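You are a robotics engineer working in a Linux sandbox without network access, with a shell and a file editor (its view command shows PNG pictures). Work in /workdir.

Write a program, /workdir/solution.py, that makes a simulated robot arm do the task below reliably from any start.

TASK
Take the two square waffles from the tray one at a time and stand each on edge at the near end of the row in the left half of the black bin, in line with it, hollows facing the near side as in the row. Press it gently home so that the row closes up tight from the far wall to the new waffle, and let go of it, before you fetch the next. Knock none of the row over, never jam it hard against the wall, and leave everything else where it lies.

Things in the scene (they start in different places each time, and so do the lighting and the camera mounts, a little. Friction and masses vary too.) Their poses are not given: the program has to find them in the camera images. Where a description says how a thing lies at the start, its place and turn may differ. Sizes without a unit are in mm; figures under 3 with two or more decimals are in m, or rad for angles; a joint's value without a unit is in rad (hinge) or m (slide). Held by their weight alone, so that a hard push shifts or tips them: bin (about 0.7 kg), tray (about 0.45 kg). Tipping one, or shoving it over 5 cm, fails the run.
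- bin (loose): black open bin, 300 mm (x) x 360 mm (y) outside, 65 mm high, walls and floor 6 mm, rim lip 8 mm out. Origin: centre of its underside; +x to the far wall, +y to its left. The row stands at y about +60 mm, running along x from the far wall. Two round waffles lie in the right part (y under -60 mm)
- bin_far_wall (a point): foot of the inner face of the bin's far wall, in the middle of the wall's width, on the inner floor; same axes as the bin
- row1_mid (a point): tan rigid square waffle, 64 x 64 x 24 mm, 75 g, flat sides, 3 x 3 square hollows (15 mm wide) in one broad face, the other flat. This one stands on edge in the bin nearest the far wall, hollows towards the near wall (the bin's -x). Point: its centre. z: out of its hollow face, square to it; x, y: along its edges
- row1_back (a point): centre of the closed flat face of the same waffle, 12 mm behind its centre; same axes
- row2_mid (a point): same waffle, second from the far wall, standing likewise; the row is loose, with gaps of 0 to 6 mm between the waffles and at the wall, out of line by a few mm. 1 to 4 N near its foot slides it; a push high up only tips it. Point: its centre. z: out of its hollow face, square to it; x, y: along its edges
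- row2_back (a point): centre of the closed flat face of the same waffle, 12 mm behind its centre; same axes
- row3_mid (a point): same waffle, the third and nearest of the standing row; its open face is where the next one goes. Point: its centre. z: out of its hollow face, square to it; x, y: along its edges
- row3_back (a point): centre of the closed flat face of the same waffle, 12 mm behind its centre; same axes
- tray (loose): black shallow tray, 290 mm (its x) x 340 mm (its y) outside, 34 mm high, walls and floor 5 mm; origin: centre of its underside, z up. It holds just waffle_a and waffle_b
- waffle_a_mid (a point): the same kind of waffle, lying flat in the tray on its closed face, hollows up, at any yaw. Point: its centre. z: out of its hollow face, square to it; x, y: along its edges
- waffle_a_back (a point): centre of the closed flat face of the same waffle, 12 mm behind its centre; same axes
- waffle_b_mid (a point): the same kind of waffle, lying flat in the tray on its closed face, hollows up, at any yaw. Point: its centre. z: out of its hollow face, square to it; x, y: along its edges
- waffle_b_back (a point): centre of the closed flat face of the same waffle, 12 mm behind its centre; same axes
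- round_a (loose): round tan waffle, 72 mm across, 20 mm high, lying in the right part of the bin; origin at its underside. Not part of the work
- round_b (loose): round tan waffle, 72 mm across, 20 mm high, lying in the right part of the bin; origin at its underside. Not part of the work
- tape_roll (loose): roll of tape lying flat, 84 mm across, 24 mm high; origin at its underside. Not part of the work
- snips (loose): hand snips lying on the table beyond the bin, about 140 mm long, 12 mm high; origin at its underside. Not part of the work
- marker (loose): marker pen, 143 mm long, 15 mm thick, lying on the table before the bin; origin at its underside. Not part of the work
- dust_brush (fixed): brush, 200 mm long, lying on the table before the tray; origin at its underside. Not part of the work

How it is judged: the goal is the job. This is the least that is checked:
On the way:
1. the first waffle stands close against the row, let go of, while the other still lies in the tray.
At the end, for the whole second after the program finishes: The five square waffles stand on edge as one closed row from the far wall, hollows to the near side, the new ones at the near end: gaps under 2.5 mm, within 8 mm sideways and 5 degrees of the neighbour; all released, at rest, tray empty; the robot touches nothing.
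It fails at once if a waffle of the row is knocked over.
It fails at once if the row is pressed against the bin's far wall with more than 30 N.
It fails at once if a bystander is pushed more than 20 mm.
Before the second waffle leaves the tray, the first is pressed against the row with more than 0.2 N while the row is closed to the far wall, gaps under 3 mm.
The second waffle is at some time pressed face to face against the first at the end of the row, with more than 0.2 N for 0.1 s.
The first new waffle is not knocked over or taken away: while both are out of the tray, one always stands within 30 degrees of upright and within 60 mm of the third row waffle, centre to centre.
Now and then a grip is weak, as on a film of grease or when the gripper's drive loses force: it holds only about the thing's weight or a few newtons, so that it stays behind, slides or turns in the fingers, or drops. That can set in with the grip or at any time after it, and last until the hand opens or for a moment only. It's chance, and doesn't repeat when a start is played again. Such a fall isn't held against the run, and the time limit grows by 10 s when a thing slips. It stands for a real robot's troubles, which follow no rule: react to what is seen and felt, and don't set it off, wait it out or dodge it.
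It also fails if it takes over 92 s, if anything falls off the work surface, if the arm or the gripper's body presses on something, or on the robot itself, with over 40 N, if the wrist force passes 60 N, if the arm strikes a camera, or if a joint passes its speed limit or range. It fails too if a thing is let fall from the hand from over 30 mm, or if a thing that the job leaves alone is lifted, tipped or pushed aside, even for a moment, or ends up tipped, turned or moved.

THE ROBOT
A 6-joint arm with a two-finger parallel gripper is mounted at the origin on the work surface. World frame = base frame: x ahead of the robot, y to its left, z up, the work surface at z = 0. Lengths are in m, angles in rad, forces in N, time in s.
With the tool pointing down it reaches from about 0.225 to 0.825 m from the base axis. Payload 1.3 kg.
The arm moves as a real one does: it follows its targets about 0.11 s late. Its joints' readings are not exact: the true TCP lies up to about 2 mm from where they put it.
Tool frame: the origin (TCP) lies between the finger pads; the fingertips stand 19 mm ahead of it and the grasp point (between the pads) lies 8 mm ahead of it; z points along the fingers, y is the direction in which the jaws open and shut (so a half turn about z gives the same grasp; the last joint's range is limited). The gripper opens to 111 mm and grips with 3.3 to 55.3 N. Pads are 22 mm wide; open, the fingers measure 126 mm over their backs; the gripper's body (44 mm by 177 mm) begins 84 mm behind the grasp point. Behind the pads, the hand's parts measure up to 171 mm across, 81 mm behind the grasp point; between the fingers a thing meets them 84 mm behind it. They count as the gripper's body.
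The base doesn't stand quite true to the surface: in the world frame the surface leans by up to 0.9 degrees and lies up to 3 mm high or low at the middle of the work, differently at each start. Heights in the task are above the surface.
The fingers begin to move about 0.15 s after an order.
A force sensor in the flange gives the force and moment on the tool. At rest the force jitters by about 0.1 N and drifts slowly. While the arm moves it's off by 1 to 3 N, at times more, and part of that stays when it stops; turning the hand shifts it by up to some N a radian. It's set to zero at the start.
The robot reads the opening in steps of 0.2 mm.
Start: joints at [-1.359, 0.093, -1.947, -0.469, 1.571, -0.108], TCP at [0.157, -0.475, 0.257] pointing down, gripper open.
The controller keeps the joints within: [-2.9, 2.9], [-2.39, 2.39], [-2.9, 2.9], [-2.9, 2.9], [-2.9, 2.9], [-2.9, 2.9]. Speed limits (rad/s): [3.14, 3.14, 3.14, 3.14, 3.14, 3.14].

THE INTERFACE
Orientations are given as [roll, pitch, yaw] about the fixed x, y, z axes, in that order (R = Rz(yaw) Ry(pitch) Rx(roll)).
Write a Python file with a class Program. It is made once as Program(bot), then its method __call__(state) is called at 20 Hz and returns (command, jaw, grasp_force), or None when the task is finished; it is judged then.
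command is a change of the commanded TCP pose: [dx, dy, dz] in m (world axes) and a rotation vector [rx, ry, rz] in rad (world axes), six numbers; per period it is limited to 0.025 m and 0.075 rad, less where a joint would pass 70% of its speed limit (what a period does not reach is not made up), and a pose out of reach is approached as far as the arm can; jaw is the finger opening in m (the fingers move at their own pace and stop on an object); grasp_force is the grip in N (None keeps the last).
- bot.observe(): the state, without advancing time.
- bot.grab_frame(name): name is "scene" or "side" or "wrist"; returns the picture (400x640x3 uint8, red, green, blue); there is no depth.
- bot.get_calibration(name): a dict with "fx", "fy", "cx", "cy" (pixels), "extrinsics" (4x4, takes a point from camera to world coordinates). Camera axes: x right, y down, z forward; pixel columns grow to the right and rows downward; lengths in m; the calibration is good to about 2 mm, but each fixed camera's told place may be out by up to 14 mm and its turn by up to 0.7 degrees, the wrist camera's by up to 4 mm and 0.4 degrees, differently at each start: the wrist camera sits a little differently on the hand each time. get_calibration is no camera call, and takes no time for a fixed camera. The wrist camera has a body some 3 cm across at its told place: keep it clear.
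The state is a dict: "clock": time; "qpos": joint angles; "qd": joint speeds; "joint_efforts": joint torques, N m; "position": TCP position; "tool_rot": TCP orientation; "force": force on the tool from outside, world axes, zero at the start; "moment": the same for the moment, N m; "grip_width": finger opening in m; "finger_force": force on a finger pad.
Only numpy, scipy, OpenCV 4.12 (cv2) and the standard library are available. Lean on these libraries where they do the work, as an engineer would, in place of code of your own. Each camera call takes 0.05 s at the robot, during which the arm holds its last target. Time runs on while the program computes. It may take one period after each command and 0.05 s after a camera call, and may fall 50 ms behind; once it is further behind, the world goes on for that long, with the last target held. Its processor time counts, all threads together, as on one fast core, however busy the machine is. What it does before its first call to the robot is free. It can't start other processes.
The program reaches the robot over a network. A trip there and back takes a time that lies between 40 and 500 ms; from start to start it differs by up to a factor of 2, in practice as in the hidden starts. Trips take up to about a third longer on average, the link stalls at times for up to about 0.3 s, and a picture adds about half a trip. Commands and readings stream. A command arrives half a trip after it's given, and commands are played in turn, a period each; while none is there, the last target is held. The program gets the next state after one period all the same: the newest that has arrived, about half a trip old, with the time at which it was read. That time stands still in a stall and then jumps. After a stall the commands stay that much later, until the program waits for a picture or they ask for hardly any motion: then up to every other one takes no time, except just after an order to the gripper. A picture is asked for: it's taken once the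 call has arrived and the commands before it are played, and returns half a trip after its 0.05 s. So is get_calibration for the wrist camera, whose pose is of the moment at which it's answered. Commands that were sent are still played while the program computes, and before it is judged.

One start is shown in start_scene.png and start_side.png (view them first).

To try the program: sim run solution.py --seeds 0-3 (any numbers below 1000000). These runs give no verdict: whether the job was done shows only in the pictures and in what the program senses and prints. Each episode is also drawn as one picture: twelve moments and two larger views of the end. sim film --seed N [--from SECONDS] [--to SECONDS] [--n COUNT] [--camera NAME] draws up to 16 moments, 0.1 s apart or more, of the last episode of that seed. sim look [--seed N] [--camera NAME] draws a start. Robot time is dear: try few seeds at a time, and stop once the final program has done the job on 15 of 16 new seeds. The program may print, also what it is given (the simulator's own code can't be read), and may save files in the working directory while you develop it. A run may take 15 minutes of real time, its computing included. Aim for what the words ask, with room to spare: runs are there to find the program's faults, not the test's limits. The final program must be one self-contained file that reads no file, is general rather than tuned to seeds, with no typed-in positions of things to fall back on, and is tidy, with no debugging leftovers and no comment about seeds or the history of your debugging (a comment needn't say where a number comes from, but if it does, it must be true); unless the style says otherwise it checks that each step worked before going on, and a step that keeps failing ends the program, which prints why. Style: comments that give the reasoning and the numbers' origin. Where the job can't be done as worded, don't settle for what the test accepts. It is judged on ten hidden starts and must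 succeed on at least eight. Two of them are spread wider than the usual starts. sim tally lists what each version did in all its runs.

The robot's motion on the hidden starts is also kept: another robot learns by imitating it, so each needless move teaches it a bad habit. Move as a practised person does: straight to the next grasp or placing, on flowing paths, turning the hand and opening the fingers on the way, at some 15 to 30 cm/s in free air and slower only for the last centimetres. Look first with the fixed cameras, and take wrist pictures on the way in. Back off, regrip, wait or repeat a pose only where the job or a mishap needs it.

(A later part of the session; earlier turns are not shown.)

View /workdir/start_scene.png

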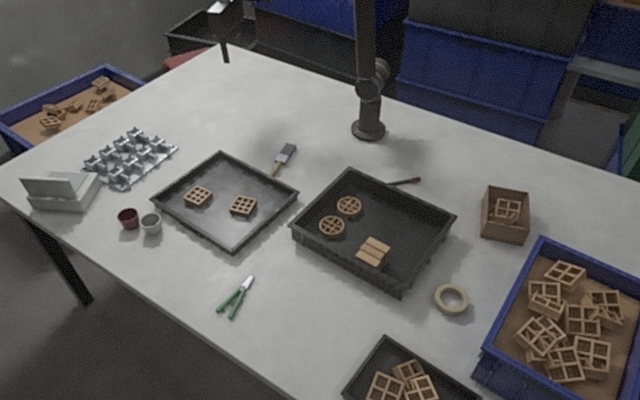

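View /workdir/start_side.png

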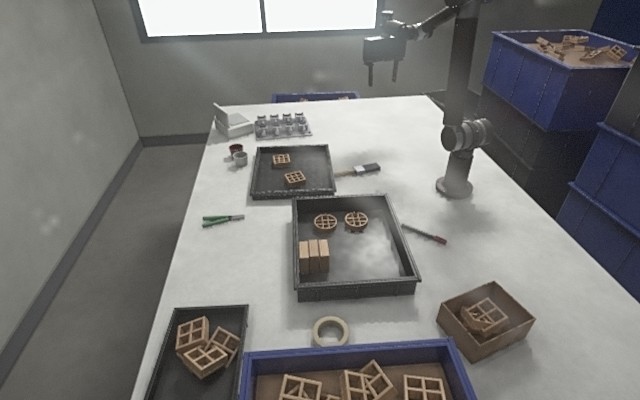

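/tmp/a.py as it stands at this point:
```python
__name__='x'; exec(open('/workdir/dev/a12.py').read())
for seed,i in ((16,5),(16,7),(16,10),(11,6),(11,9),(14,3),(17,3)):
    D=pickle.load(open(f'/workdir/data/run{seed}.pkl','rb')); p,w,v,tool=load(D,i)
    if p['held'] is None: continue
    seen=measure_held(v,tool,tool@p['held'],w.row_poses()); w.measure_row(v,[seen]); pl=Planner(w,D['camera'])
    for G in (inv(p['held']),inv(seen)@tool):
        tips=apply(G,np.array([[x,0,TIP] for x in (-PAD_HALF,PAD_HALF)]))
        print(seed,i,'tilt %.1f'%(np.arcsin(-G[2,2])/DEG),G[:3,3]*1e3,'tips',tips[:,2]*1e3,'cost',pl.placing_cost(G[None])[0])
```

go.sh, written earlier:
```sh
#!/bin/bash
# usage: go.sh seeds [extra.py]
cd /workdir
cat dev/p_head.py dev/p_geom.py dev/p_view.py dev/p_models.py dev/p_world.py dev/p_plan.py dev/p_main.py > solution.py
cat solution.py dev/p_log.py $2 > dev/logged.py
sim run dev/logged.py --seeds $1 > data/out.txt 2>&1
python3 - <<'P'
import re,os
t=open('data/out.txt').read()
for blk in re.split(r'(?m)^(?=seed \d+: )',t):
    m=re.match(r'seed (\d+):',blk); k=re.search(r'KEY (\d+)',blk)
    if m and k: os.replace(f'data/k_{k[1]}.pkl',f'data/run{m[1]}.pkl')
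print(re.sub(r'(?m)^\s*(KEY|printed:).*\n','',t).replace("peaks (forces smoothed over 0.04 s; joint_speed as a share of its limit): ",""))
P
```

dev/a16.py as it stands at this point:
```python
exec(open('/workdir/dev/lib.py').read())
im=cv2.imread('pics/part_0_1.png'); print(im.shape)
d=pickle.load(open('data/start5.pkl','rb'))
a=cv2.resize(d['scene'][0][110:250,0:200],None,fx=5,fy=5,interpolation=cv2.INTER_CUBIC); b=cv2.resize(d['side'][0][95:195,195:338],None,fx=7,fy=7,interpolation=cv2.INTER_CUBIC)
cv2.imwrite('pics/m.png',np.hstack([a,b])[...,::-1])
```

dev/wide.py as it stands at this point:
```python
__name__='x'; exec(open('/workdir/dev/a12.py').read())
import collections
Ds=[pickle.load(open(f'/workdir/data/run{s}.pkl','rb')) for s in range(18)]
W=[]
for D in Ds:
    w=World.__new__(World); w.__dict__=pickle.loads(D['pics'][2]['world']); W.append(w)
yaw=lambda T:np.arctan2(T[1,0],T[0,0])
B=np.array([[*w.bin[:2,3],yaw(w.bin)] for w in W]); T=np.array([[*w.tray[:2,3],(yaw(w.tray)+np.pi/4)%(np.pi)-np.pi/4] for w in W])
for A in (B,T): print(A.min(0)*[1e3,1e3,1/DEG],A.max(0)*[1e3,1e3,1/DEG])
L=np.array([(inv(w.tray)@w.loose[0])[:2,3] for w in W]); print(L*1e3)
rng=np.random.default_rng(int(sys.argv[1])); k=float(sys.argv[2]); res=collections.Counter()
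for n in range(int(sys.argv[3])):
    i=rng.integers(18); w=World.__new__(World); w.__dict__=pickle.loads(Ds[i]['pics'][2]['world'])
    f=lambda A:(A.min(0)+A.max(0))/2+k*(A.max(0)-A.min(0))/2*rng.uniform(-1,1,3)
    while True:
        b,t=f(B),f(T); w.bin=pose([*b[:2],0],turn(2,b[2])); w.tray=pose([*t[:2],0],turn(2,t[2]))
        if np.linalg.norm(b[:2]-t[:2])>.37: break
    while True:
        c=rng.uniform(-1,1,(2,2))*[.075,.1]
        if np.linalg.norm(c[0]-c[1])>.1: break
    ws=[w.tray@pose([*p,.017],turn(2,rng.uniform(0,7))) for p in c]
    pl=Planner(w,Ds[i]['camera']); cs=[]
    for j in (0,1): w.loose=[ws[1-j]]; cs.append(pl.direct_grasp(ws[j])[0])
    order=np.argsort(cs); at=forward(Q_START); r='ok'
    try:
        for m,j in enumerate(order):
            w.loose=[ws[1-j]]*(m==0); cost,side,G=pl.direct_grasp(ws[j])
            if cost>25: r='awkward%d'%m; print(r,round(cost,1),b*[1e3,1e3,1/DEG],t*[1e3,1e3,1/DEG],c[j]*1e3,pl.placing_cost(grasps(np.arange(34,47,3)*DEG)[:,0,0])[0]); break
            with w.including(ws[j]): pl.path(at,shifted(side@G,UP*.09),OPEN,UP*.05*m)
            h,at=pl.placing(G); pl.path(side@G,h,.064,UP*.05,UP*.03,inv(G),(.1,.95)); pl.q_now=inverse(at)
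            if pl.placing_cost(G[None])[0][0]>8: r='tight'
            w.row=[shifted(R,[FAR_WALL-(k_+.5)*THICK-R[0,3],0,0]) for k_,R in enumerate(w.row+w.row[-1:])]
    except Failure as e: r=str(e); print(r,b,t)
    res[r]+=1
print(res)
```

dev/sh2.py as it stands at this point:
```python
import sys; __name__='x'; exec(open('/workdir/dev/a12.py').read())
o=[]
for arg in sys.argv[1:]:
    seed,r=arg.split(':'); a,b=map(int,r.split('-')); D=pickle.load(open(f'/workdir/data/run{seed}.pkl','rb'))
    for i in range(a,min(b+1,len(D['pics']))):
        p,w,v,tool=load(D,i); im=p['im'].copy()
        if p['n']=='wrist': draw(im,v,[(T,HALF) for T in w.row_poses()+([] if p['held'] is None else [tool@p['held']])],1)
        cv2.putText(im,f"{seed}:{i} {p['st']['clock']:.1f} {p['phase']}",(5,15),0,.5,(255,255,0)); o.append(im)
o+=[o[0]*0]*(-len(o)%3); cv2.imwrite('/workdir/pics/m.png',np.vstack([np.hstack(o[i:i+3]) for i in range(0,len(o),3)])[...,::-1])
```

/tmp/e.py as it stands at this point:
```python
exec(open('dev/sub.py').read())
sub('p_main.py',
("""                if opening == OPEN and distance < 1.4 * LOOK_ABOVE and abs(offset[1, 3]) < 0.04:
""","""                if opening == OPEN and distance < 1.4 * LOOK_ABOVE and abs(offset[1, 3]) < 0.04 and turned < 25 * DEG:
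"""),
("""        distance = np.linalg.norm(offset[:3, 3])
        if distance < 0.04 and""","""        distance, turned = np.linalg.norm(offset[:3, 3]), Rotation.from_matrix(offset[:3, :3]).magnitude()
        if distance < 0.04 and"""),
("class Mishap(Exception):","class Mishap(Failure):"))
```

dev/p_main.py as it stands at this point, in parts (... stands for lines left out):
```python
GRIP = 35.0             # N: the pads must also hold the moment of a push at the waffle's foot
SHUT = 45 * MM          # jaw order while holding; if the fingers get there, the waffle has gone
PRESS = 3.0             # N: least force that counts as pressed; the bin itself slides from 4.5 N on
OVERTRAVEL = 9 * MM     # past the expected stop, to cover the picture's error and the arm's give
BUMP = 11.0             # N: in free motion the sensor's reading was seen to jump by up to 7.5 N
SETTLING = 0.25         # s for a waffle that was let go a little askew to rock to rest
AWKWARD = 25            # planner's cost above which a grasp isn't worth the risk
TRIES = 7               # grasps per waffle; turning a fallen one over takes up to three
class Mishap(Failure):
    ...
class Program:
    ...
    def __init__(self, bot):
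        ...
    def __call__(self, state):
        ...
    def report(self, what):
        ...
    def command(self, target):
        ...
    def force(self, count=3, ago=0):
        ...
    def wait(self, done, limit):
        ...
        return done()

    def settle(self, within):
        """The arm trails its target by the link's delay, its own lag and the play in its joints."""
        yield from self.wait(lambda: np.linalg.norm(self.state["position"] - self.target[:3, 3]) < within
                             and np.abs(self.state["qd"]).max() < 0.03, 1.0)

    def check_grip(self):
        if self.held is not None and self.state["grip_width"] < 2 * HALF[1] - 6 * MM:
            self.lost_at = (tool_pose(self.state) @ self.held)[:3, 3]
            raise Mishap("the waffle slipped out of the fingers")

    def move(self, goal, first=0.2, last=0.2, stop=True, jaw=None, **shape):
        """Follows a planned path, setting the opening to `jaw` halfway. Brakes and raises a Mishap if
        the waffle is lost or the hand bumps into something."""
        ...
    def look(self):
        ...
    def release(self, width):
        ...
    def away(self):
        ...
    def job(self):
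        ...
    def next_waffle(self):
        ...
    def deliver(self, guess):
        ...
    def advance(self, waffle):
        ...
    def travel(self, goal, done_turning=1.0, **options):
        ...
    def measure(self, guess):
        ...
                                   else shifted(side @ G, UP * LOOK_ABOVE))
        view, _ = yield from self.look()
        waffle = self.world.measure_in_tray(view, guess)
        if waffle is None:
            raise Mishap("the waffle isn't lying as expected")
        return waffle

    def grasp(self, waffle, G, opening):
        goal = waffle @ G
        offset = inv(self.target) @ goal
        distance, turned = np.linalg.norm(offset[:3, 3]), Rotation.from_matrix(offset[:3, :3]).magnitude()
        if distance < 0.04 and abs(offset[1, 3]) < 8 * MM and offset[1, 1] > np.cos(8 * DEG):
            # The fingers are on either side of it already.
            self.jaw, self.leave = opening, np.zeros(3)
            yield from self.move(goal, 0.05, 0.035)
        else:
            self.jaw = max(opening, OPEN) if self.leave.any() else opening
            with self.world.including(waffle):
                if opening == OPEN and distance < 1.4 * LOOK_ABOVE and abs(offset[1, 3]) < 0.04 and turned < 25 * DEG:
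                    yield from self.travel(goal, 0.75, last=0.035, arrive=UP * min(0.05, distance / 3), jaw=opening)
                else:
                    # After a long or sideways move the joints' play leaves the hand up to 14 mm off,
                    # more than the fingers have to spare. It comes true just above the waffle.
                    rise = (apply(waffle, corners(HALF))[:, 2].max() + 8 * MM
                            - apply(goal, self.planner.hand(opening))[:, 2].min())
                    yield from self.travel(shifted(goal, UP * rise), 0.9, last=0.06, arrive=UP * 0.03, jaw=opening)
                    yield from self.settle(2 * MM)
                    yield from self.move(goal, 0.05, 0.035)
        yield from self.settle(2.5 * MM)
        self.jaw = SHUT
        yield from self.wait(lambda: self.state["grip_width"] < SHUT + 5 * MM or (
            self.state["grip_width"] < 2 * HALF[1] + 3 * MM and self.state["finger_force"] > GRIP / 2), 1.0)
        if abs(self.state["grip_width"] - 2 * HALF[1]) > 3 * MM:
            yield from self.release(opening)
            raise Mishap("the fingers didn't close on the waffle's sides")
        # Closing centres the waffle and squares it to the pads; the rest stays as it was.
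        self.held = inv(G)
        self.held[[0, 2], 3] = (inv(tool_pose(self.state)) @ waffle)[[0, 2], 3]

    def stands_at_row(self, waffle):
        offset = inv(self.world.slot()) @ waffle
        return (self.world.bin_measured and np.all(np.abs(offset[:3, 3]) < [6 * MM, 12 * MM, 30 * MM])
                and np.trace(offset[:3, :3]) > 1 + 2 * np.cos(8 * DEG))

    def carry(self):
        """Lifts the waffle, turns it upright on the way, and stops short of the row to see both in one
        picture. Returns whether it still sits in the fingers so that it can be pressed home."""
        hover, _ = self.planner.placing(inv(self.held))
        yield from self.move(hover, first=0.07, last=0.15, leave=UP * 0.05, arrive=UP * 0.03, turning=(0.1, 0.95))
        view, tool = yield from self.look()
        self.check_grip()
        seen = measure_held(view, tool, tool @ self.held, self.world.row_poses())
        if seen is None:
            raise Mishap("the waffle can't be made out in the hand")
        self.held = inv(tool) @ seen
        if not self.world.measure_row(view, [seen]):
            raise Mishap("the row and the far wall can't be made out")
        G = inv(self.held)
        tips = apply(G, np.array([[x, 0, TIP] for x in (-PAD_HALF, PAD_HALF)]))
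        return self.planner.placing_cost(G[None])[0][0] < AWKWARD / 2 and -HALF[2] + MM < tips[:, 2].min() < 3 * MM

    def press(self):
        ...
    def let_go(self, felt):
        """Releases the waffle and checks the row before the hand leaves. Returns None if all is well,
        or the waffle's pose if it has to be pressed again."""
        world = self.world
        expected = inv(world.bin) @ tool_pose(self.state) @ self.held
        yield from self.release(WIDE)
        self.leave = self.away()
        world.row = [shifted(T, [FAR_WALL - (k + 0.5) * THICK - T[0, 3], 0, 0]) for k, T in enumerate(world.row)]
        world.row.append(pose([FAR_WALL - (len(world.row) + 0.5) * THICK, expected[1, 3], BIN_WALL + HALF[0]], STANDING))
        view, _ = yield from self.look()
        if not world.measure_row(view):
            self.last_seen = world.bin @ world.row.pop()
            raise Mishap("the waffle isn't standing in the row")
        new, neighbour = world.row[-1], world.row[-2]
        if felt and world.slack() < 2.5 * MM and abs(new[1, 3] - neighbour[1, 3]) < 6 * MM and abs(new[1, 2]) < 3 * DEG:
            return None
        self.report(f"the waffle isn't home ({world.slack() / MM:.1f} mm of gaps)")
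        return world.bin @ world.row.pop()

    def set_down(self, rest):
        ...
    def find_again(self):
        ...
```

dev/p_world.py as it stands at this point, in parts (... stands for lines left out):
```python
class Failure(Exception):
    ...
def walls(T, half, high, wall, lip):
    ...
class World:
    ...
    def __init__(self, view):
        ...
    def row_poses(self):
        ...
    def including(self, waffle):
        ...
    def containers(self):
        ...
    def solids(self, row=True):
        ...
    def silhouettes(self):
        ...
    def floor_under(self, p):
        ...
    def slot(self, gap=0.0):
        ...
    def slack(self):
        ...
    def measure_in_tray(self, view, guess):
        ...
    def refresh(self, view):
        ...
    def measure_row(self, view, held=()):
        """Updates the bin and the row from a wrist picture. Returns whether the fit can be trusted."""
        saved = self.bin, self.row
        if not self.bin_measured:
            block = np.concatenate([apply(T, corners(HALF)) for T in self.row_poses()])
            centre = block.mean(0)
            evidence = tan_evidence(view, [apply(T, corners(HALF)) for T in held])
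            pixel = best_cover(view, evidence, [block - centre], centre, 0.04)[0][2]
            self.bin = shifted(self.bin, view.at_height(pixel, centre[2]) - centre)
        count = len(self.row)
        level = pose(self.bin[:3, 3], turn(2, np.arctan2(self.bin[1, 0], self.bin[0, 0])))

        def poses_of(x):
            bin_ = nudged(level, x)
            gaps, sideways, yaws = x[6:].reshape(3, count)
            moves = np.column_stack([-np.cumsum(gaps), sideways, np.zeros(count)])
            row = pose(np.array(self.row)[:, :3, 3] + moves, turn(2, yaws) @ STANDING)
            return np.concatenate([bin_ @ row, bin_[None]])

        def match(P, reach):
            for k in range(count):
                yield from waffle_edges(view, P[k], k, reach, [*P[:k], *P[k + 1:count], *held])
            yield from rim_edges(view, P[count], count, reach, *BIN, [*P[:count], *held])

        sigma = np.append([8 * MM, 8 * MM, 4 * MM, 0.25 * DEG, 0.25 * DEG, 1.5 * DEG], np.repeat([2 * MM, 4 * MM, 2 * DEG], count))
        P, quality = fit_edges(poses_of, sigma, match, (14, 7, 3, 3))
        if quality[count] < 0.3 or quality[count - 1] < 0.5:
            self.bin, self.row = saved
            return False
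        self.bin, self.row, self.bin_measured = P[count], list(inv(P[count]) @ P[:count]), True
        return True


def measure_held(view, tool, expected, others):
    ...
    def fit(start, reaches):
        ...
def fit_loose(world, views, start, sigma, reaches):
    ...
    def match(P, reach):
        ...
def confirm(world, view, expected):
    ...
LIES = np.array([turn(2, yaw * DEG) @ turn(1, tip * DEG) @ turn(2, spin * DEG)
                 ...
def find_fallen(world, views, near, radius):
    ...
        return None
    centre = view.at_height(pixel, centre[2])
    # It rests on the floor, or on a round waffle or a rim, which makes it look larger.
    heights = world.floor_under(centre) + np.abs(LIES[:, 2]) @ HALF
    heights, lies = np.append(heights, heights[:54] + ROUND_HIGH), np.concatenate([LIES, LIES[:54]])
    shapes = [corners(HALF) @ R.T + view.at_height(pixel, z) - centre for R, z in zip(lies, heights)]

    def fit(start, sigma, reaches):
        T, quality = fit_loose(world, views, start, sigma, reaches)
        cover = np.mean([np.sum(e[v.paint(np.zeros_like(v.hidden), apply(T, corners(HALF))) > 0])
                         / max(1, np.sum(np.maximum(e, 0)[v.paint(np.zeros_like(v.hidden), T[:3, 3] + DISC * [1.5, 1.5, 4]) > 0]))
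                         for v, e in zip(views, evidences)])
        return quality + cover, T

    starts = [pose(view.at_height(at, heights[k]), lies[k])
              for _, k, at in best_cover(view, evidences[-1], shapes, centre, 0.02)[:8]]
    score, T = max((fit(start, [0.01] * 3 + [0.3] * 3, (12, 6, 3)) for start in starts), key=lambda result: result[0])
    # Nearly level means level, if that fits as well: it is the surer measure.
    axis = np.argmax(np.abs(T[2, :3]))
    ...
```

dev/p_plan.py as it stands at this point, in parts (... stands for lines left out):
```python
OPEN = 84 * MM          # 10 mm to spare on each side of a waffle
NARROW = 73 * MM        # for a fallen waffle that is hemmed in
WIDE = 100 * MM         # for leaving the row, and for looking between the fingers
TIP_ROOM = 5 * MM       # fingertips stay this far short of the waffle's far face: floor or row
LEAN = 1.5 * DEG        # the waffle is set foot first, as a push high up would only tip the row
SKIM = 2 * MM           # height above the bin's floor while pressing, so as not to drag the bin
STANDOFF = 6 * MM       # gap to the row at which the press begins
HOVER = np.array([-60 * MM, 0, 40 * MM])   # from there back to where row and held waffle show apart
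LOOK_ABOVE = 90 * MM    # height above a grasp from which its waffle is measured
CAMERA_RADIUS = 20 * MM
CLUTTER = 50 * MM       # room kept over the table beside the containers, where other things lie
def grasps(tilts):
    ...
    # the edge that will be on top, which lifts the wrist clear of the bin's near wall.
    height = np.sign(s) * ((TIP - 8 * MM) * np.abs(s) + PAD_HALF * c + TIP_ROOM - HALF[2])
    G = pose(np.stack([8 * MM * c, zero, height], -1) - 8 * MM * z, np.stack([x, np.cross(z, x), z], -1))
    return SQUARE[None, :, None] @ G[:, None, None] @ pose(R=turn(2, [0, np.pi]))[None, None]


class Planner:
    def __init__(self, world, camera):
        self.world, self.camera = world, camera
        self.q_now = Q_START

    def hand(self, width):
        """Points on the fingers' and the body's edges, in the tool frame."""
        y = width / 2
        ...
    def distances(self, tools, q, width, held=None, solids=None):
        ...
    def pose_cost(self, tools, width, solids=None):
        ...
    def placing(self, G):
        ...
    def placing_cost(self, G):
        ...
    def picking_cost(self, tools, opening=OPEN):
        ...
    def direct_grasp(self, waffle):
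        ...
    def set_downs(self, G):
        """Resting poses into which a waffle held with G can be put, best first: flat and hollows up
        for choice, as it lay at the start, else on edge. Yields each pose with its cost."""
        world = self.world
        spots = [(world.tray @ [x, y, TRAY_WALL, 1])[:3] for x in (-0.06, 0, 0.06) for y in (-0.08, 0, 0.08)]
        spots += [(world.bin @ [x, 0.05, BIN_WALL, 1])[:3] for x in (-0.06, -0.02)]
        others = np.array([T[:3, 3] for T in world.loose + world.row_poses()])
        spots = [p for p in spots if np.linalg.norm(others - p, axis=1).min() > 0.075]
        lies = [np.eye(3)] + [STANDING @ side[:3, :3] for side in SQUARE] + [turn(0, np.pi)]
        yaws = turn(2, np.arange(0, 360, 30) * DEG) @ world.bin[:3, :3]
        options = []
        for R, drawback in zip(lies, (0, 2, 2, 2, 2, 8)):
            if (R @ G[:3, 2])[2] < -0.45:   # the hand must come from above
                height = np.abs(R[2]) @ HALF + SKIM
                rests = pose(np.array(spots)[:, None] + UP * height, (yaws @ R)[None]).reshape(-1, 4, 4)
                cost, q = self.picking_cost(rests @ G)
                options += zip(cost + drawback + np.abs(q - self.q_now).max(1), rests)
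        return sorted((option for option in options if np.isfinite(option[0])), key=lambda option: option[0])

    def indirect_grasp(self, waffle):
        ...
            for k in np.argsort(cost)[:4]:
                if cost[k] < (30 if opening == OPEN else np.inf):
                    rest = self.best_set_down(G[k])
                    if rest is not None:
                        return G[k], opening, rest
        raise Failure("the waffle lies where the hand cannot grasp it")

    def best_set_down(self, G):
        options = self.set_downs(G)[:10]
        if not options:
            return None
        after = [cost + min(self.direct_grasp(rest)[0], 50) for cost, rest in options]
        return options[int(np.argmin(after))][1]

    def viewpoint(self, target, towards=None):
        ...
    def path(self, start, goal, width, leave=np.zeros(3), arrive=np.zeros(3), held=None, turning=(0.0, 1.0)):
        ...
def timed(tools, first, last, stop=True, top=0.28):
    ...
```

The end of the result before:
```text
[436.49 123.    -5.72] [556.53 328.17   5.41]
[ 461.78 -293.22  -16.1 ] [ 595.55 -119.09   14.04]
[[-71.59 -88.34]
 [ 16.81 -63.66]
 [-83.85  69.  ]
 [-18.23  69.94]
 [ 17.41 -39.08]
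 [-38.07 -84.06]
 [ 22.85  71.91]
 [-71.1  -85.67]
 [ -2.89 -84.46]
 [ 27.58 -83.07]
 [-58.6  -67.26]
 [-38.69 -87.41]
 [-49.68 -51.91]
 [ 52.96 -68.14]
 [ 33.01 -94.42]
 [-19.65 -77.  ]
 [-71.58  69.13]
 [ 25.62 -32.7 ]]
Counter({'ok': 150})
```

```bash
cd /workdir && python3 dev/wide.py 1 2.2 120 | tail -12; python3 - <<'E'
import pickle,numpy as np
from scipy.spatial.transform import Rotation as R
np.set_printoptions(precision=1,suppress=True)
for s in range(0,18,2):
    c=pickle.load(open(f'data/run{s}.pkl','rb'))['cal']['scene']; E=c['extrinsics']; print(c['fx'],E[:3,3]*1e3,R.from_matrix(E[:3,:3]).as_euler('xyz',degrees=True))
E
time sim look --seed 200 --camera scene; python3 -c "
import cv2,glob,os
f=max(glob.glob('pics/*'),key=os.path.getmtime); print(f,cv2.imread(f).shape)"
```

```text
 [-58.6  -67.26]
 [-38.69 -87.41]
 [-49.68 -51.91]
 [ 52.96 -68.14]
 [ 33.01 -94.42]
 [-19.65 -77.  ]
 [-71.58  69.13]
 [ 25.62 -32.7 ]]
awkward0 inf [388.77  62.19  10.42] [ 613.84 -320.92  -33.13] [12.49  6.85] [inf inf inf inf inf]
awkward1 inf [426.17   6.49   2.33] [ 447.68 -395.85   -9.31] [ 52.41 -43.6 ] [inf inf inf inf inf]
awkward0 inf [364.67  14.28 -10.97] [ 634.35 -258.14  -15.87] [ 58.91 -64.49] [inf inf inf inf inf]
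Counter({'ok': 117, 'awkward0': 2, 'awkward1': 1})
450.29430386223095 [1243.2  593.4 1021.8] [-136.6   -1.2  123.5]
450.29430386223095 [1257.1  604.1  999.7] [-136.4    0.2  123.2]
450.29430386223095 [1267.   626.1  996. ] [-134.4    0.1  122.3]
450.29430386223095 [1257.2  600.2 1002. ] [-136.2   -0.5  123.1]
450.29430386223095 [1285.9  607.1  965.3] [-133.4    1.1  122.1]
450.29430386223095 [1256.1  608.4  993.7] [-136.9   -0.7  123.9]
450.29430386223095 [1238.1  621.5 1008. ] [-136.1    0.5  125.2]
450.29430386223095 [1252.6  603.6  992.1] [-136.7   -0.8  124.2]
450.29430386223095 [1271.8  611.   973.9] [-135.2    0.9  122.3]
picture: /workdir/pics/look_9.png
pics/look_9.png (400, 640, 3)

real	0m6.716s
user	0m0.058s
sys	0m0.012s
```

```bash
cd /workdir && mkdir -p data/look && for s in $(seq 300 331); do f=$(sim look --seed $s --camera scene | awk '{print $2}'); cp $f data/look/$s.png; done; cat > dev/lk.py <<'E'
exec(open('/workdir/dev/lib.py').read())
import glob
cals=[pickle.load(open(f'/workdir/data/run{s}.pkl','rb'))['cal']['scene'] for s in range(18)]
E=pose(np.mean([c['extrinsics'][:3,3] for c in cals],0),Rotation.from_matrix([c['extrinsics'][:3,:3] for c in cals]).mean().as_matrix())
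o=[]
for f in sorted(glob.glob('/workdir/data/look/*.png')):
    im=cv2.imread(f)[...,::-1].copy(); v=View(im,cals[0],E)
    try:
        w=World(v); q=[round(x[1],2) for x in find_containers(v)]
        print(f[-7:-4],q,w.bin[:2,3]*1e3,round(np.arctan2(w.bin[1,0],w.bin[0,0])/DEG),w.tray[:2,3]*1e3)
        draw(im,v,[(T,HALF) for T in w.row_poses()+w.loose]+[(shifted(w.bin,UP*.065),np.array([.158,.188,0])),(shifted(w.tray,UP*.034),np.array([.151,.176,0]))],1)
    except Failure as e: print(f,e)
    o.append(im[120:400,120:580])
cv2.imwrite('/workdir/pics/m.png',np.vstack([np.hstack(o[i:i+4]) for i in range(0,32,4)])[...,::-1])
E
python3 dev/lk.py
```

View /workdir/pics/m.png

```text
300 [np.float64(0.74), np.float64(0.66)] [543.49 175.98] 0 [ 589.19 -275.99]
301 [np.float64(0.69), np.float64(0.61)] [534.64 262.72] 6 [ 512.81 -182.68]
302 [np.float64(0.97), np.float64(0.73)] [569.22 153.99] 4 [ 521.35 -275.14]
303 [np.float64(0.51), np.float64(0.43)] [452.72 188.43] -2 [ 528.32 -238.31]
304 [np.float64(0.54), np.float64(0.69)] [514.47 120.64] -1 [ 516.4  -274.93]
305 [np.float64(0.72), np.float64(0.77)] [541.12 133.92] -3 [ 543.17 -278.14]
306 [np.float64(0.49), np.float64(0.53)] [533.07 148.38] 7 [ 489.01 -241.06]
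307 [np.float64(0.99), np.float64(0.93)] [481.67 200.51] 2 [ 539.55 -242.95]
308 [np.float64(0.86), np.float64(0.73)] [486.61 299.35] -1 [ 485.5  -210.49]
309 [np.float64(0.96), np.float64(0.69)] [478.56 269.74] -3 [ 525.08 -251.59]
310 [np.float64(0.62), np.float64(0.66)] [483.31 221.62] 3 [ 604.63 -252.3 ]
311 [np.float64(0.99), np.float64(0.99)] [480.39 216.12] 2 [ 502.86 -271.89]
312 [np.float64(0.31), np.float64(0.47)] [500.41 140.13] -2 [ 574.48 -277.72]
313 [np.float64(0.5), np.float64(0.8)] [509.57 205.66] 1 [ 516.1  -205.75]
314 [np.float64(0.97), np.float64(0.56)] [518.06 233.24] 7 [ 542.34 -233.34]
315 [np.float64(0.68), np.float64(0.47)] [565.16 219.84] 1 [ 568.45 -210.44]
316 [np.float64(0.72), np.float64(0.39)] [541.11 191.59] 6 [ 582.72 -221.19]
317 [np.float64(0.68), np.float64(0.52)] [533.02 287.17] 5 [ 591.83 -203.92]
318 [np.float64(0.28), np.float64(0.54)] [487.95 213.56] -2 [ 589.56 -235.18]
319 [np.float64(0.75), np.float64(0.9)] [447.84 280.82] 1 [ 588.44 -211.17]
320 [np.float64(0.49), np.float64(0.45)] [595.7  126.82] 2 [ 566.8  -231.77]
321 [np.float64(0.72), np.float64(0.85)] [475.19 319.16] 3 [ 593.54 -171.58]
322 [np.float64(0.68), np.float64(0.76)] [554.46 284.71] -2 [ 610.64 -250.01]
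323 [np.float64(0.64), np.float64(0.68)] [546.5  172.77] 1 [ 536.38 -247.24]
324 [np.float64(0.96), np.float64(0.56)] [455.63 183.11] -1 [ 535.82 -225.8 ]
325 [np.float64(0.68), np.float64(0.57)] [500.31 166.53] 5 [ 529.26 -244.93]
326 [np.float64(0.68), np.float64(0.74)] [541.44 244.21] 6 [ 503.25 -195.28]
327 [np.float64(0.89), np.float64(0.71)] [533.1  311.74] -6 [ 530.4  -227.24]
328 [np.float64(0.57), np.float64(0.68)] [482.55 171.2 ] 4 [ 537.07 -253.03]
329 [np.float64(0.73), np.float64(0.98)] [507.12 176.21] -1 [ 540.76 -274.79]
330 [np.float64(0.62), np.float64(0.48)] [471.74 279.69] -3 [ 466.45 -140.09]
331 [np.float64(0.69), np.float64(0.47)] [464.3  312.46] -3 [ 494.17 -237.03]
```

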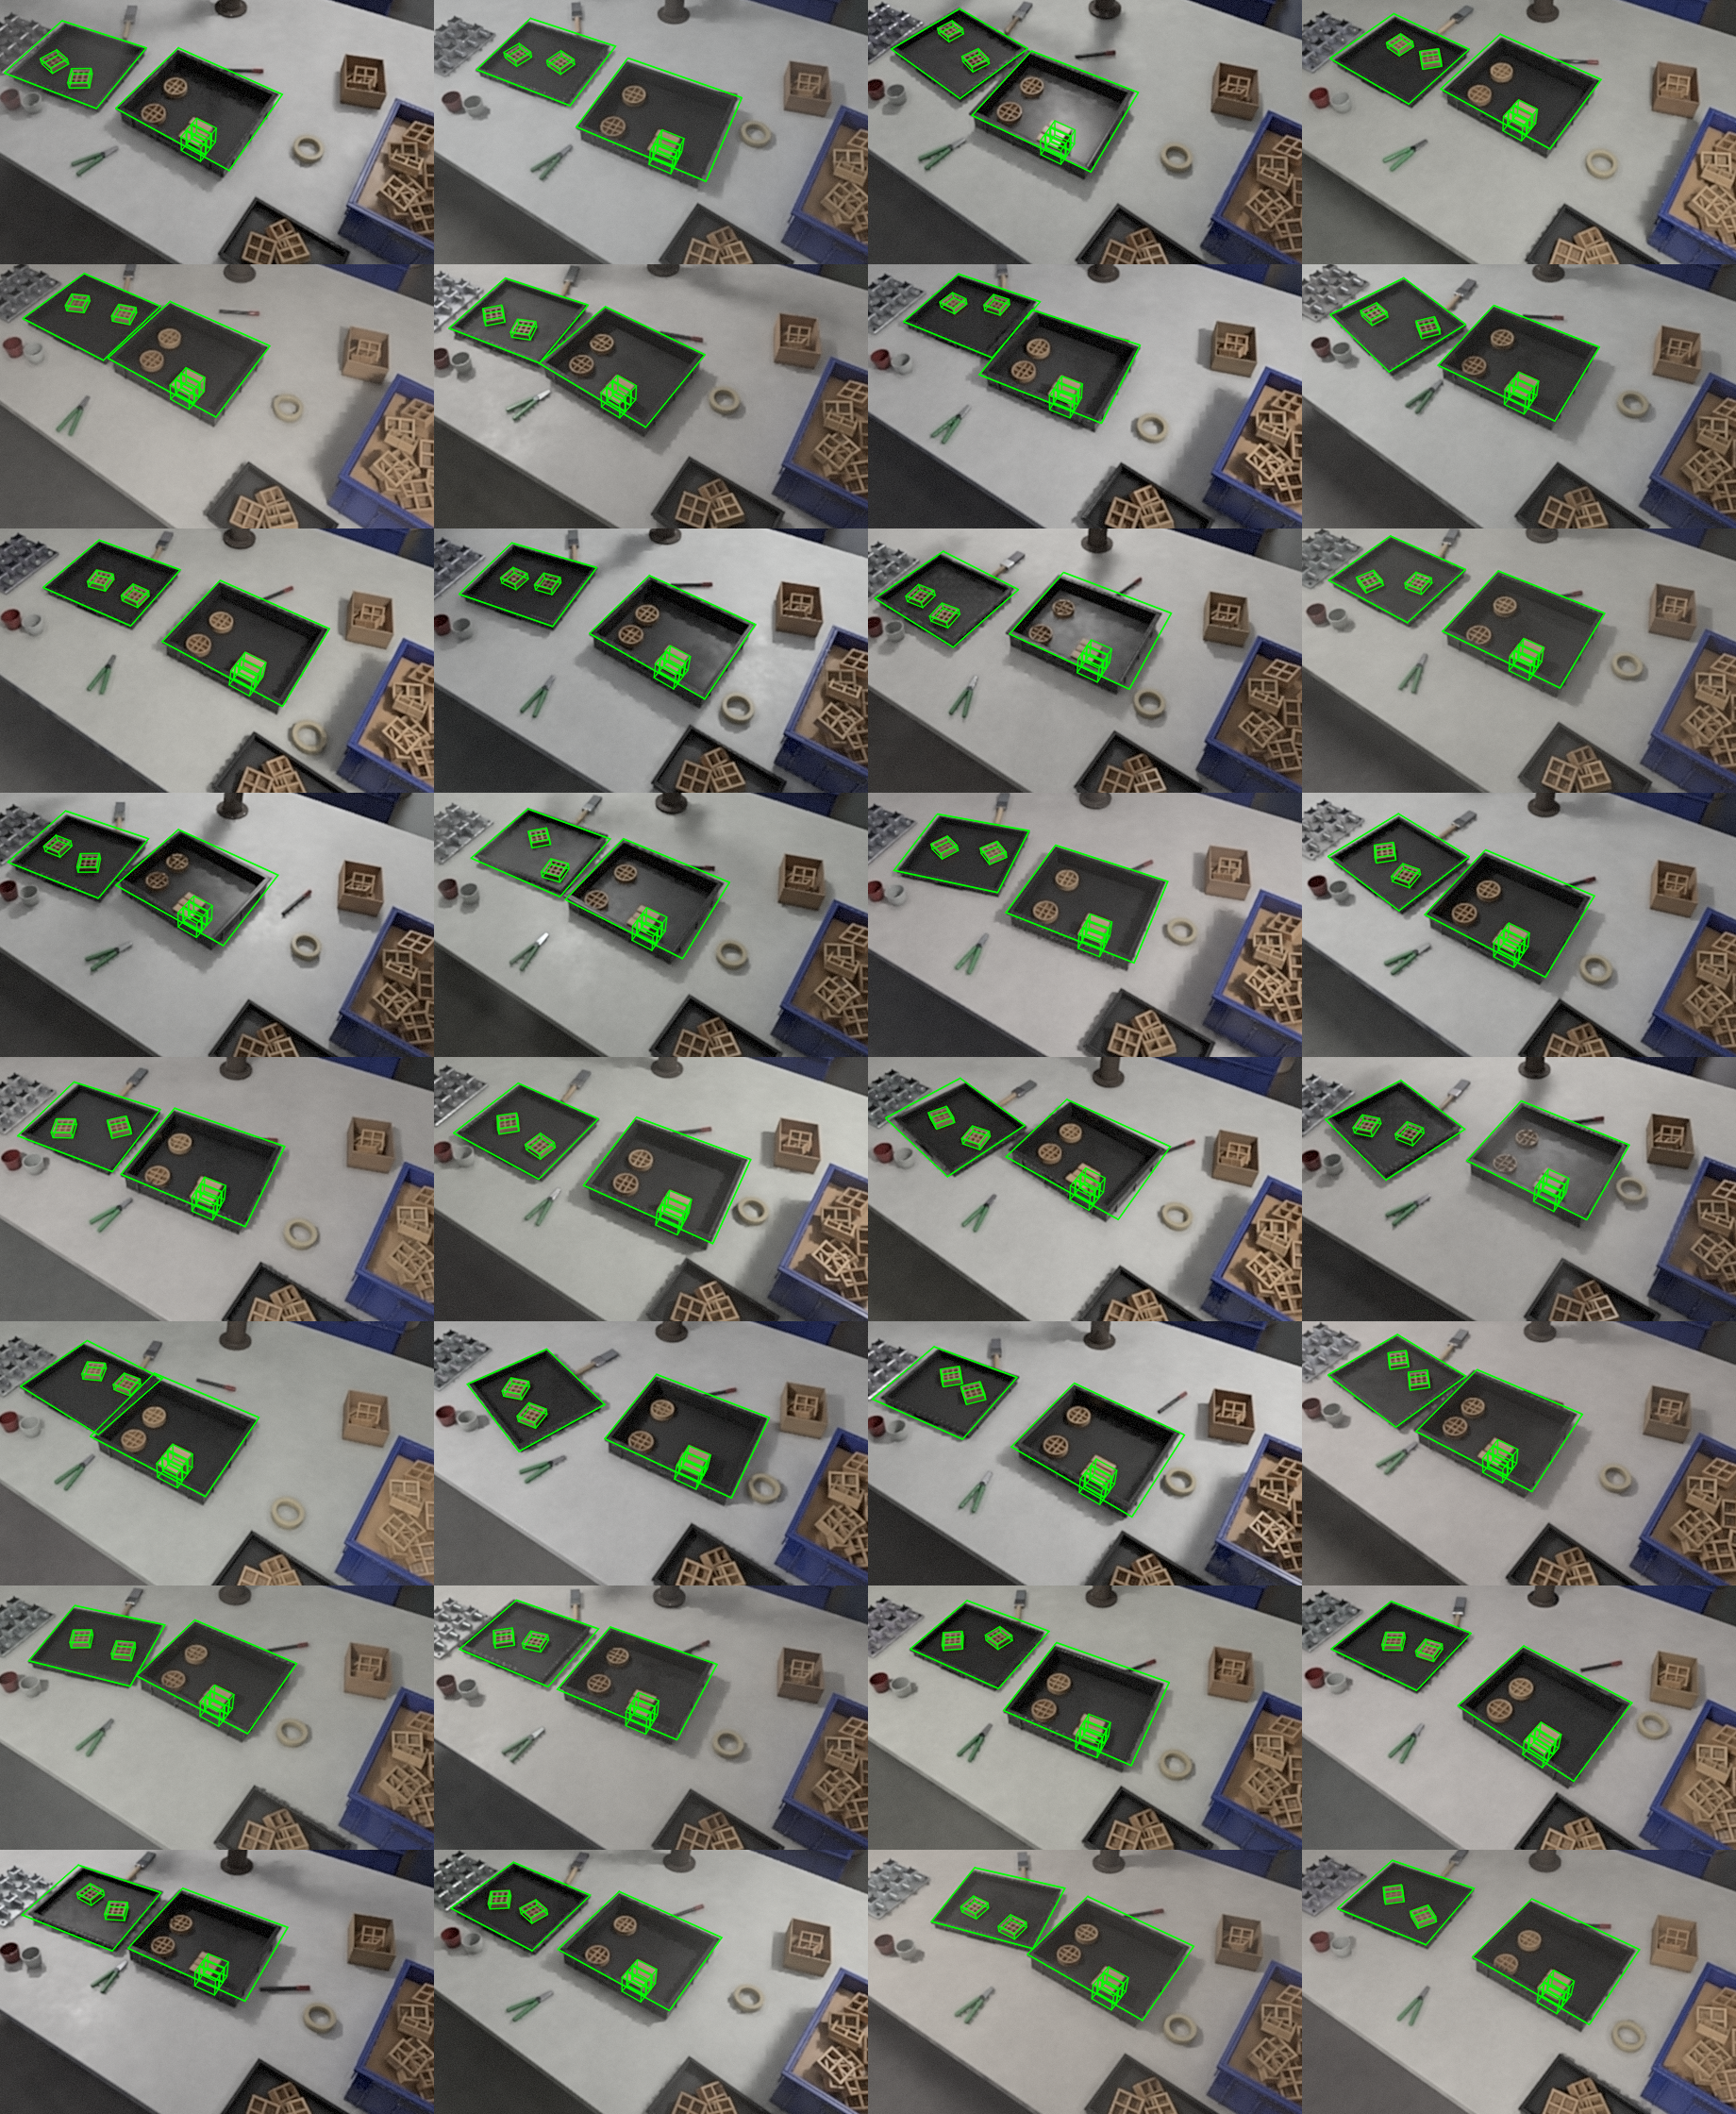

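```bash
cd /workdir && cat dev/p_head.py dev/p_geom.py dev/p_view.py dev/p_models.py dev/p_world.py dev/p_plan.py dev/p_main.py > solution.py; awk 'length>120{print FILENAME":"FNR": "length": "$0}' dev/p_[hgvmw]*.py dev/p_plan.py; python3 - <<'E'
import re,ast
s=open('solution.py').read(); t=ast.parse(s)
names=set()
for n in ast.walk(t):
    if isinstance(n,(ast.FunctionDef,ast.ClassDef)): names.add(n.name)
    if isinstance(n,ast.Name) and isinstance(n.ctx,ast.Store): names.add(n.id)
    if isinstance(n,ast.Attribute) and isinstance(n.ctx,ast.Store): names.add(n.attr)
print([n for n in names if len(re.findall(r'\b'+n+r'\b',s))<2])
E
grep -n "seed\|debug\|TODO\|open(" solution.py; grep -n "\n\n\n\n" solution.py | head -1; sed -n 1,12p solution.py
```

```text
dev/p_main.py:295: 121:         world.row.append(pose([FAR_WALL - (len(world.row) + 0.5) * THICK, expected[1, 3], BIN_WALL + HALF[0]], STANDING))
dev/p_models.py:166: 121:         bins.append(((rectangle(eye, foot, bin_rim, BIN_HALF, BIN_LIP) + np.minimum(row, 0.6)) * in_reach, centres, yaw))
dev/p_world.py:144: 131:         sigma = np.append([8 * MM, 8 * MM, 4 * MM, 0.25 * DEG, 0.25 * DEG, 1.5 * DEG], np.repeat([2 * MM, 4 * MM, 2 * DEG], count))
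dev/p_world.py:192: 123:     T, quality = fit_loose(world, [view], expected, [6 * MM, 6 * MM, 2 * MM, 0.3 * DEG, 0.3 * DEG, 5 * DEG], (16, 8, 4, 3))
dev/p_world.py:223: 130:                          / max(1, np.sum(np.maximum(e, 0)[v.paint(np.zeros_like(v.hidden), T[:3, 3] + DISC * [1.5, 1.5, 4]) > 0]))
dev/p_world.py:234: 123:         level_score, level_T = fit(pose(T[:3, 3], level.as_matrix() @ T[:3, :3]), [0.01] * 3 + [0.005, 0.005, 0.2], (6, 3))
dev/p_plan.py:97: 121:         (cost, q), (hover_cost, _) = self.pose_cost(end, OPEN, self.world.solids(row=False)), self.pose_cost(hover, OPEN)
dev/p_plan.py:184: 124:         hidden = [any(blocked(eye, target[None], *solid)[0] for solid in solids) for eye in target + 0.27 * np.array(sides)]
['__call__', 'Program']
"""Stands two square waffles from a tray on edge at the end of a row in a bin, and presses them home.

The fixed camera gives a rough plan; wrist pictures on the way in give the exact poses. Each waffle is
gripped across its sides with the hand leaning about 45 degrees, so that one grasp serves for lying and
for standing. A waffle that slips is looked for and taken again from however it has come to lie.
"""

import itertools
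from contextlib import contextmanager

import cv2
import numpy as np
grep: warning: stray \ before n
grep: warning: stray \ before n
grep: warning: stray \ before n
grep: warning: stray \ before n
```

```bash
cd /workdir && cat > /tmp/e.py <<'E'
exec(open('dev/sub.py').read())
sub('p_head.py',("leaning about 45 degrees","leaning about 40 degrees"))
sub('p_main.py',
("""        world.row = [shifted(T, [FAR_WALL - (k + 0.5) * THICK - T[0, 3], 0, 0]) for k, T in enumerate(world.row)]
        world.row.append(pose([FAR_WALL - (len(world.row) + 0.5) * THICK, expected[1, 3], BIN_WALL + HALF[0]], STANDING))
""","""        # The fit starts from a closed row and finds whatever gaps are left.
        row = world.row + [pose([0, expected[1, 3], BIN_WALL + HALF[0]], STANDING)]
        world.row = [shifted(T, [FAR_WALL - (k + 0.5) * THICK - T[0, 3], 0, 0]) for k, T in enumerate(row)]
"""),
("""        new, neighbour = world.row[-1], world.row[-2]
""","""        # Tighter than the task, which allows 2.5 mm for each gap, 8 mm sideways and 5 degrees.
        new, neighbour = world.row[-1], world.row[-2]
"""),
("""        tips = apply(G, np.array([[x, 0, TIP] for x in (-PAD_HALF, PAD_HALF)]))
""","""        # The fingertips must not stand out past the face that meets the row, nor hold it by its rim only.
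        tips = apply(G, np.array([[x, 0, TIP] for x in (-PAD_HALF, PAD_HALF)]))
"""),
("""    def grasp(self, waffle, G, opening):
""","""    def grasp(self, waffle, G, opening):
        \"\"\"Takes the waffle with the grasp G, and checks by the opening that it has it across its sides.\"\"\"
"""),
("""    def stands_at_row(self, waffle):
""","""    def stands_at_row(self, waffle):
        \"\"\"Whether the waffle stands so near its place that it only needs pressing, not lifting.\"\"\"
"""),
("""    def check_grip(self):
""","""    def check_grip(self):
        \"\"\"The fingers are told to shut well past the waffle's width, so losing it shows in the opening.\"\"\"
"""))
sub('p_models.py',
("""        bins.append(((rectangle(eye, foot, bin_rim, BIN_HALF, BIN_LIP) + np.minimum(row, 0.6)) * in_reach, centres, yaw))
""","""        score = rectangle(eye, foot, bin_rim, BIN_HALF, BIN_LIP) + np.minimum(row, 0.6)
        bins.append((score * in_reach, centres, yaw))
"""))
sub('p_world.py',
("""        sigma = np.append([8 * MM, 8 * MM, 4 * MM, 0.25 * DEG, 0.25 * DEG, 1.5 * DEG], np.repeat([2 * MM, 4 * MM, 2 * DEG], count))
""","""        # How far the bin's pose may be out, then each waffle's gap, sideways place and turn.
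        sigma = np.append([8 * MM, 8 * MM, 4 * MM, 0.25 * DEG, 0.25 * DEG, 1.5 * DEG],
                          np.repeat([2 * MM, 4 * MM, 2 * DEG], count))
"""),
("""    T, quality = fit_loose(world, [view], expected, [6 * MM, 6 * MM, 2 * MM, 0.3 * DEG, 0.3 * DEG, 5 * DEG], (16, 8, 4, 3))
""","""    sigma = [6 * MM, 6 * MM, 2 * MM, 0.3 * DEG, 0.3 * DEG, 5 * DEG]
    T, quality = fit_loose(world, [view], expected, sigma, (16, 8, 4, 3))
"""),
("""    def fit(start, sigma, reaches):
        T, quality = fit_loose(world, views, start, sigma, reaches)
        cover = np.mean([np.sum(e[v.paint(np.zeros_like(v.hidden), apply(T, corners(HALF))) > 0])
                         / max(1, np.sum(np.maximum(e, 0)[v.paint(np.zeros_like(v.hidden), T[:3, 3] + DISC * [1.5, 1.5, 4]) > 0]))
                         for v, e in zip(views, evidences)])
        return quality + cover, T
""","""    def within(v, evidence, points):
        return evidence[v.paint(np.zeros_like(v.hidden), points) > 0]

    def fit(start, sigma, reaches):
        \"\"\"Scores a pose by its edges and by the share of the tan around it that it explains (2 at best).\"\"\"
        T, quality = fit_loose(world, views, start, sigma, reaches)
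        box, around = apply(T, corners(HALF)), T[:3, 3] + DISC * [1.5, 1.5, 4]
        cover = np.mean([within(v, e, box).sum() / max(1, np.maximum(within(v, e, around), 0).sum())
                         for v, e in zip(views, evidences)])
        return quality + cover, T
"""),
("""        level_score, level_T = fit(pose(T[:3, 3], level.as_matrix() @ T[:3, :3]), [0.01] * 3 + [0.005, 0.005, 0.2], (6, 3))
""","""        start = pose(T[:3, 3], level.as_matrix() @ T[:3, :3])
        level_score, level_T = fit(start, [0.01] * 3 + [0.005, 0.005, 0.2], (6, 3))
"""),
("""        saved = self.bin, self.row
        if not self.bin_measured:
""","""        saved = self.bin, self.row
        if not self.bin_measured:   # the row's silhouette takes out the fixed camera's error first
"""))
sub('p_plan.py',
("""        (cost, q), (hover_cost, _) = self.pose_cost(end, OPEN, self.world.solids(row=False)), self.pose_cost(hover, OPEN)
        return cost + 0.3 * hover_cost, q
""","""        cost, q = self.pose_cost(end, OPEN, self.world.solids(row=False))
        return cost + 0.3 * self.pose_cost(hover, OPEN)[0], q
"""),
("""        hidden = [any(blocked(eye, target[None], *solid)[0] for solid in solids) for eye in target + 0.27 * np.array(sides)]
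""","""        hidden = [any(blocked(target + 0.27 * side, target[None], *solid)[0] for solid in solids) for side in sides]
"""),
("""on edge. Yields each pose with its cost.""","""on edge. Returns (cost, pose) pairs."""),
("""    def best_set_down(self, G):
""","""    def best_set_down(self, G):
        \"\"\"The resting pose that is easiest both to reach and to go on from, or None.\"\"\"
"""),
("""    def __init__(self, world, camera):
        self.world, self.camera""","""    \"\"\"Chooses grasps and paths by their clearance to the known things and to the joints' limits.\"\"\"

    def __init__(self, world, camera):
        self.world, self.camera"""))
E
python3 /tmp/e.py && dev/go.sh 100-103
```

```text
seed 100: ran (24.57 s, 0.61 s of it while the program computed)
  {'wrist_N': 5.95, 'joint_speed': 0.39}
       let_go t=10.4 felt=True slack 6.9->0.8 press-x err -1.6 z 1.9 bin moved [0.5 1.5 0.1] y [56.9, 58.7, 58.2, 59.0] yaw [0.1, 0.4, -0.0, 0.4]
       let_go t=22.1 felt=True slack 0.0->0.7 press-x err -0.9 z 1.7 bin moved [ 1.2  1.9 -0.1] y [56.7, 58.4, 58.1, 58.7, 59.1] yaw [-0.2, 0.9, 0.0, 0.1, 0.5]
seed 101: ran (26.62 s, 0.38 s of it while the program computed)
  {'wrist_N': 5.69, 'joint_speed': 0.33}
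       let_go t=11.5 felt=True slack 8.3->0.2 press-x err 1.2 z 1.6 bin moved [ 1.7  1.1 -1.4] y [59.5, 59.0, 61.4, 62.9] yaw [-0.5, -1.0, 0.5, 0.0]
       let_go t=24.1 felt=True slack 0.0->0.2 press-x err 1.7 z 2.0 bin moved [ 1.8  0.7 -0.9] y [59.2, 58.9, 61.1, 62.6, 63.3] yaw [-0.2, -0.4, 0.4, 0.1, 0.1]
seed 102: ran (25.23 s, 0.33 s of it while the program computed)
  {'wrist_N': 7.2, 'joint_speed': 0.33}
       let_go t=10.6 felt=True slack 7.2->0.0 press-x err 0.2 z 1.9 bin moved [-0.3  1.1  0.2] y [58.1, 58.2, 55.1, 57.5] yaw [-0.0, -0.2, -0.2, 0.7]
       let_go t=22.7 felt=True slack 0.0->0.0 press-x err 0.5 z 1.7 bin moved [ 0.5  1.2 -0.5] y [57.7, 57.8, 54.8, 57.1, 57.5] yaw [0.4, -0.1, 0.1, 0.2, 0.2]
seed 103: ran (24.73 s, 0.36 s of it while the program computed)
  {'wrist_N': 6.01, 'joint_speed': 0.43}
       let_go t=10.4 felt=True slack 9.1->1.1 press-x err -0.4 z 1.9 bin moved [ 1.3  0.8 -0.2] y [59.1, 62.6, 56.9, 58.6] yaw [0.0, 0.1, 0.0, 0.1]
       let_go t=22.2 felt=True slack 0.0->1.6 press-x err -0.3 z 1.7 bin moved [ 1.9  1.2 -1.1] y [59.1, 62.6, 57.1, 58.7, 59.7] yaw [0.0, 0.2, -0.1, 0.1, 0.5]
seed 100 drawn, picture: /workdir/pics/film_50_100.png
seed 101 drawn, picture: /workdir/pics/film_50_101.png
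seed 102 drawn, picture: /workdir/pics/film_50_102.png
seed 103 drawn, picture: /workdir/pics/film_50_103.png
4 run
```

View /workdir/pics/film_50_103.png

```bash
cd /workdir && dev/go.sh 104-107
```

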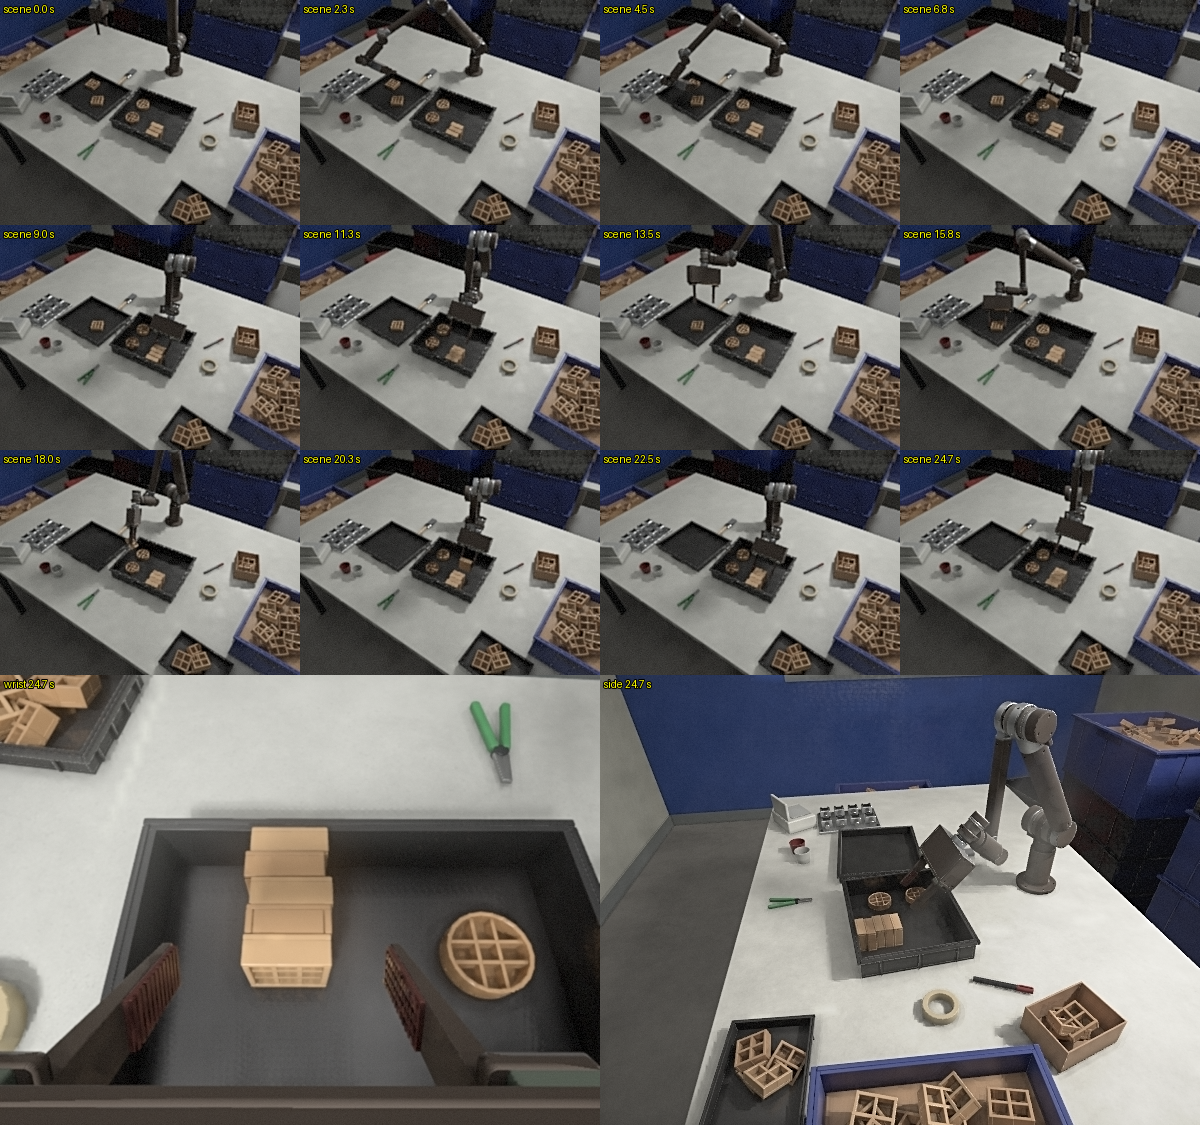

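```text
seed 104: ran (23.71 s, 0.38 s of it while the program computed)
  {'wrist_N': 7.59, 'joint_speed': 0.38}
       let_go t=10.1 felt=True slack 8.8->0.4 press-x err -1.3 z 2.0 bin moved [-0.2  2.1  0.4] y [60.4, 59.9, 55.7, 57.0] yaw [0.8, -0.2, -0.2, 1.2]
       let_go t=21.1 felt=True slack 0.0->0.0 press-x err -0.7 z 2.0 bin moved [0.4 0.4 0.7] y [60.5, 60.0, 55.7, 56.8, 57.3] yaw [-0.3, -0.5, -0.5, -0.3, -0.4]
seed 105: ran (29.42 s, 0.64 s of it while the program computed)
  {'wrist_N': 6.22, 'joint_speed': 0.45}
    12.1 s: the waffle isn't home (0.7 mm of gaps)
       let_go t=12.1 felt=False slack 7.1->0.9 press-x err 7.2 z 1.9 bin moved [ 1.3  1.2 -0.5] y [58.2, 58.8, 59.9] yaw [0.0, -0.0, 0.0]
       let_go t=15.0 felt=True slack 0.9->0.0 press-x err 1.9 z 2.0 bin moved [0.5 0.2 0. ] y [58.4, 59.0, 60.1, 61.7] yaw [-0.3, 0.0, -0.4, -0.0]
       let_go t=26.8 felt=True slack 0.0->0.0 press-x err 0.5 z 1.6 bin moved [-0.  -0.1  0.4] y [58.3, 58.9, 60.1, 61.5, 63.3] yaw [-0.2, 0.2, -0.0, 0.3, 0.8]
seed 106: ran (26.04 s, 0.84 s of it while the program computed)
  {'wrist_N': 5.58, 'joint_speed': 0.32}
       let_go t=11.6 felt=True slack 8.1->0.9 press-x err -1.0 z 1.7 bin moved [-0.3  3.7  0.2] y [56.3, 57.1, 58.5, 58.4] yaw [0.1, 0.1, -0.3, -0.2]
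       let_go t=23.5 felt=True slack 0.2->0.9 press-x err -0.3 z 1.4 bin moved [1.3 0.9 0.2] y [56.5, 57.2, 58.9, 58.6, 61.0] yaw [-0.7, 0.2, -0.2, -0.2, 0.3]
seed 107: ran (25.87 s, 0.53 s of it while the program computed)
  {'wrist_N': 8.04, 'joint_speed': 0.42}
       let_go t=11.1 felt=True slack 8.7->0.0 press-x err -0.4 z 1.9 bin moved [ 0.1  2.1 -0.4] y [62.3, 58.3, 59.9, 59.0] yaw [-0.0, 0.6, 0.0, 1.0]
       let_go t=23.3 felt=True slack 0.0->0.0 press-x err -0.9 z 1.3 bin moved [ 0.4  1.8 -0.2] y [62.0, 58.0, 59.6, 58.6, 59.1] yaw [0.2, 0.3, 0.5, -0.2, 0.4]
seed 104 drawn, picture: /workdir/pics/film_54_104.png
seed 105 drawn, picture: /workdir/pics/film_54_105.png
seed 106 drawn, picture: /workdir/pics/film_54_106.png
seed 107 drawn, picture: /workdir/pics/film_54_107.png
4 run
```

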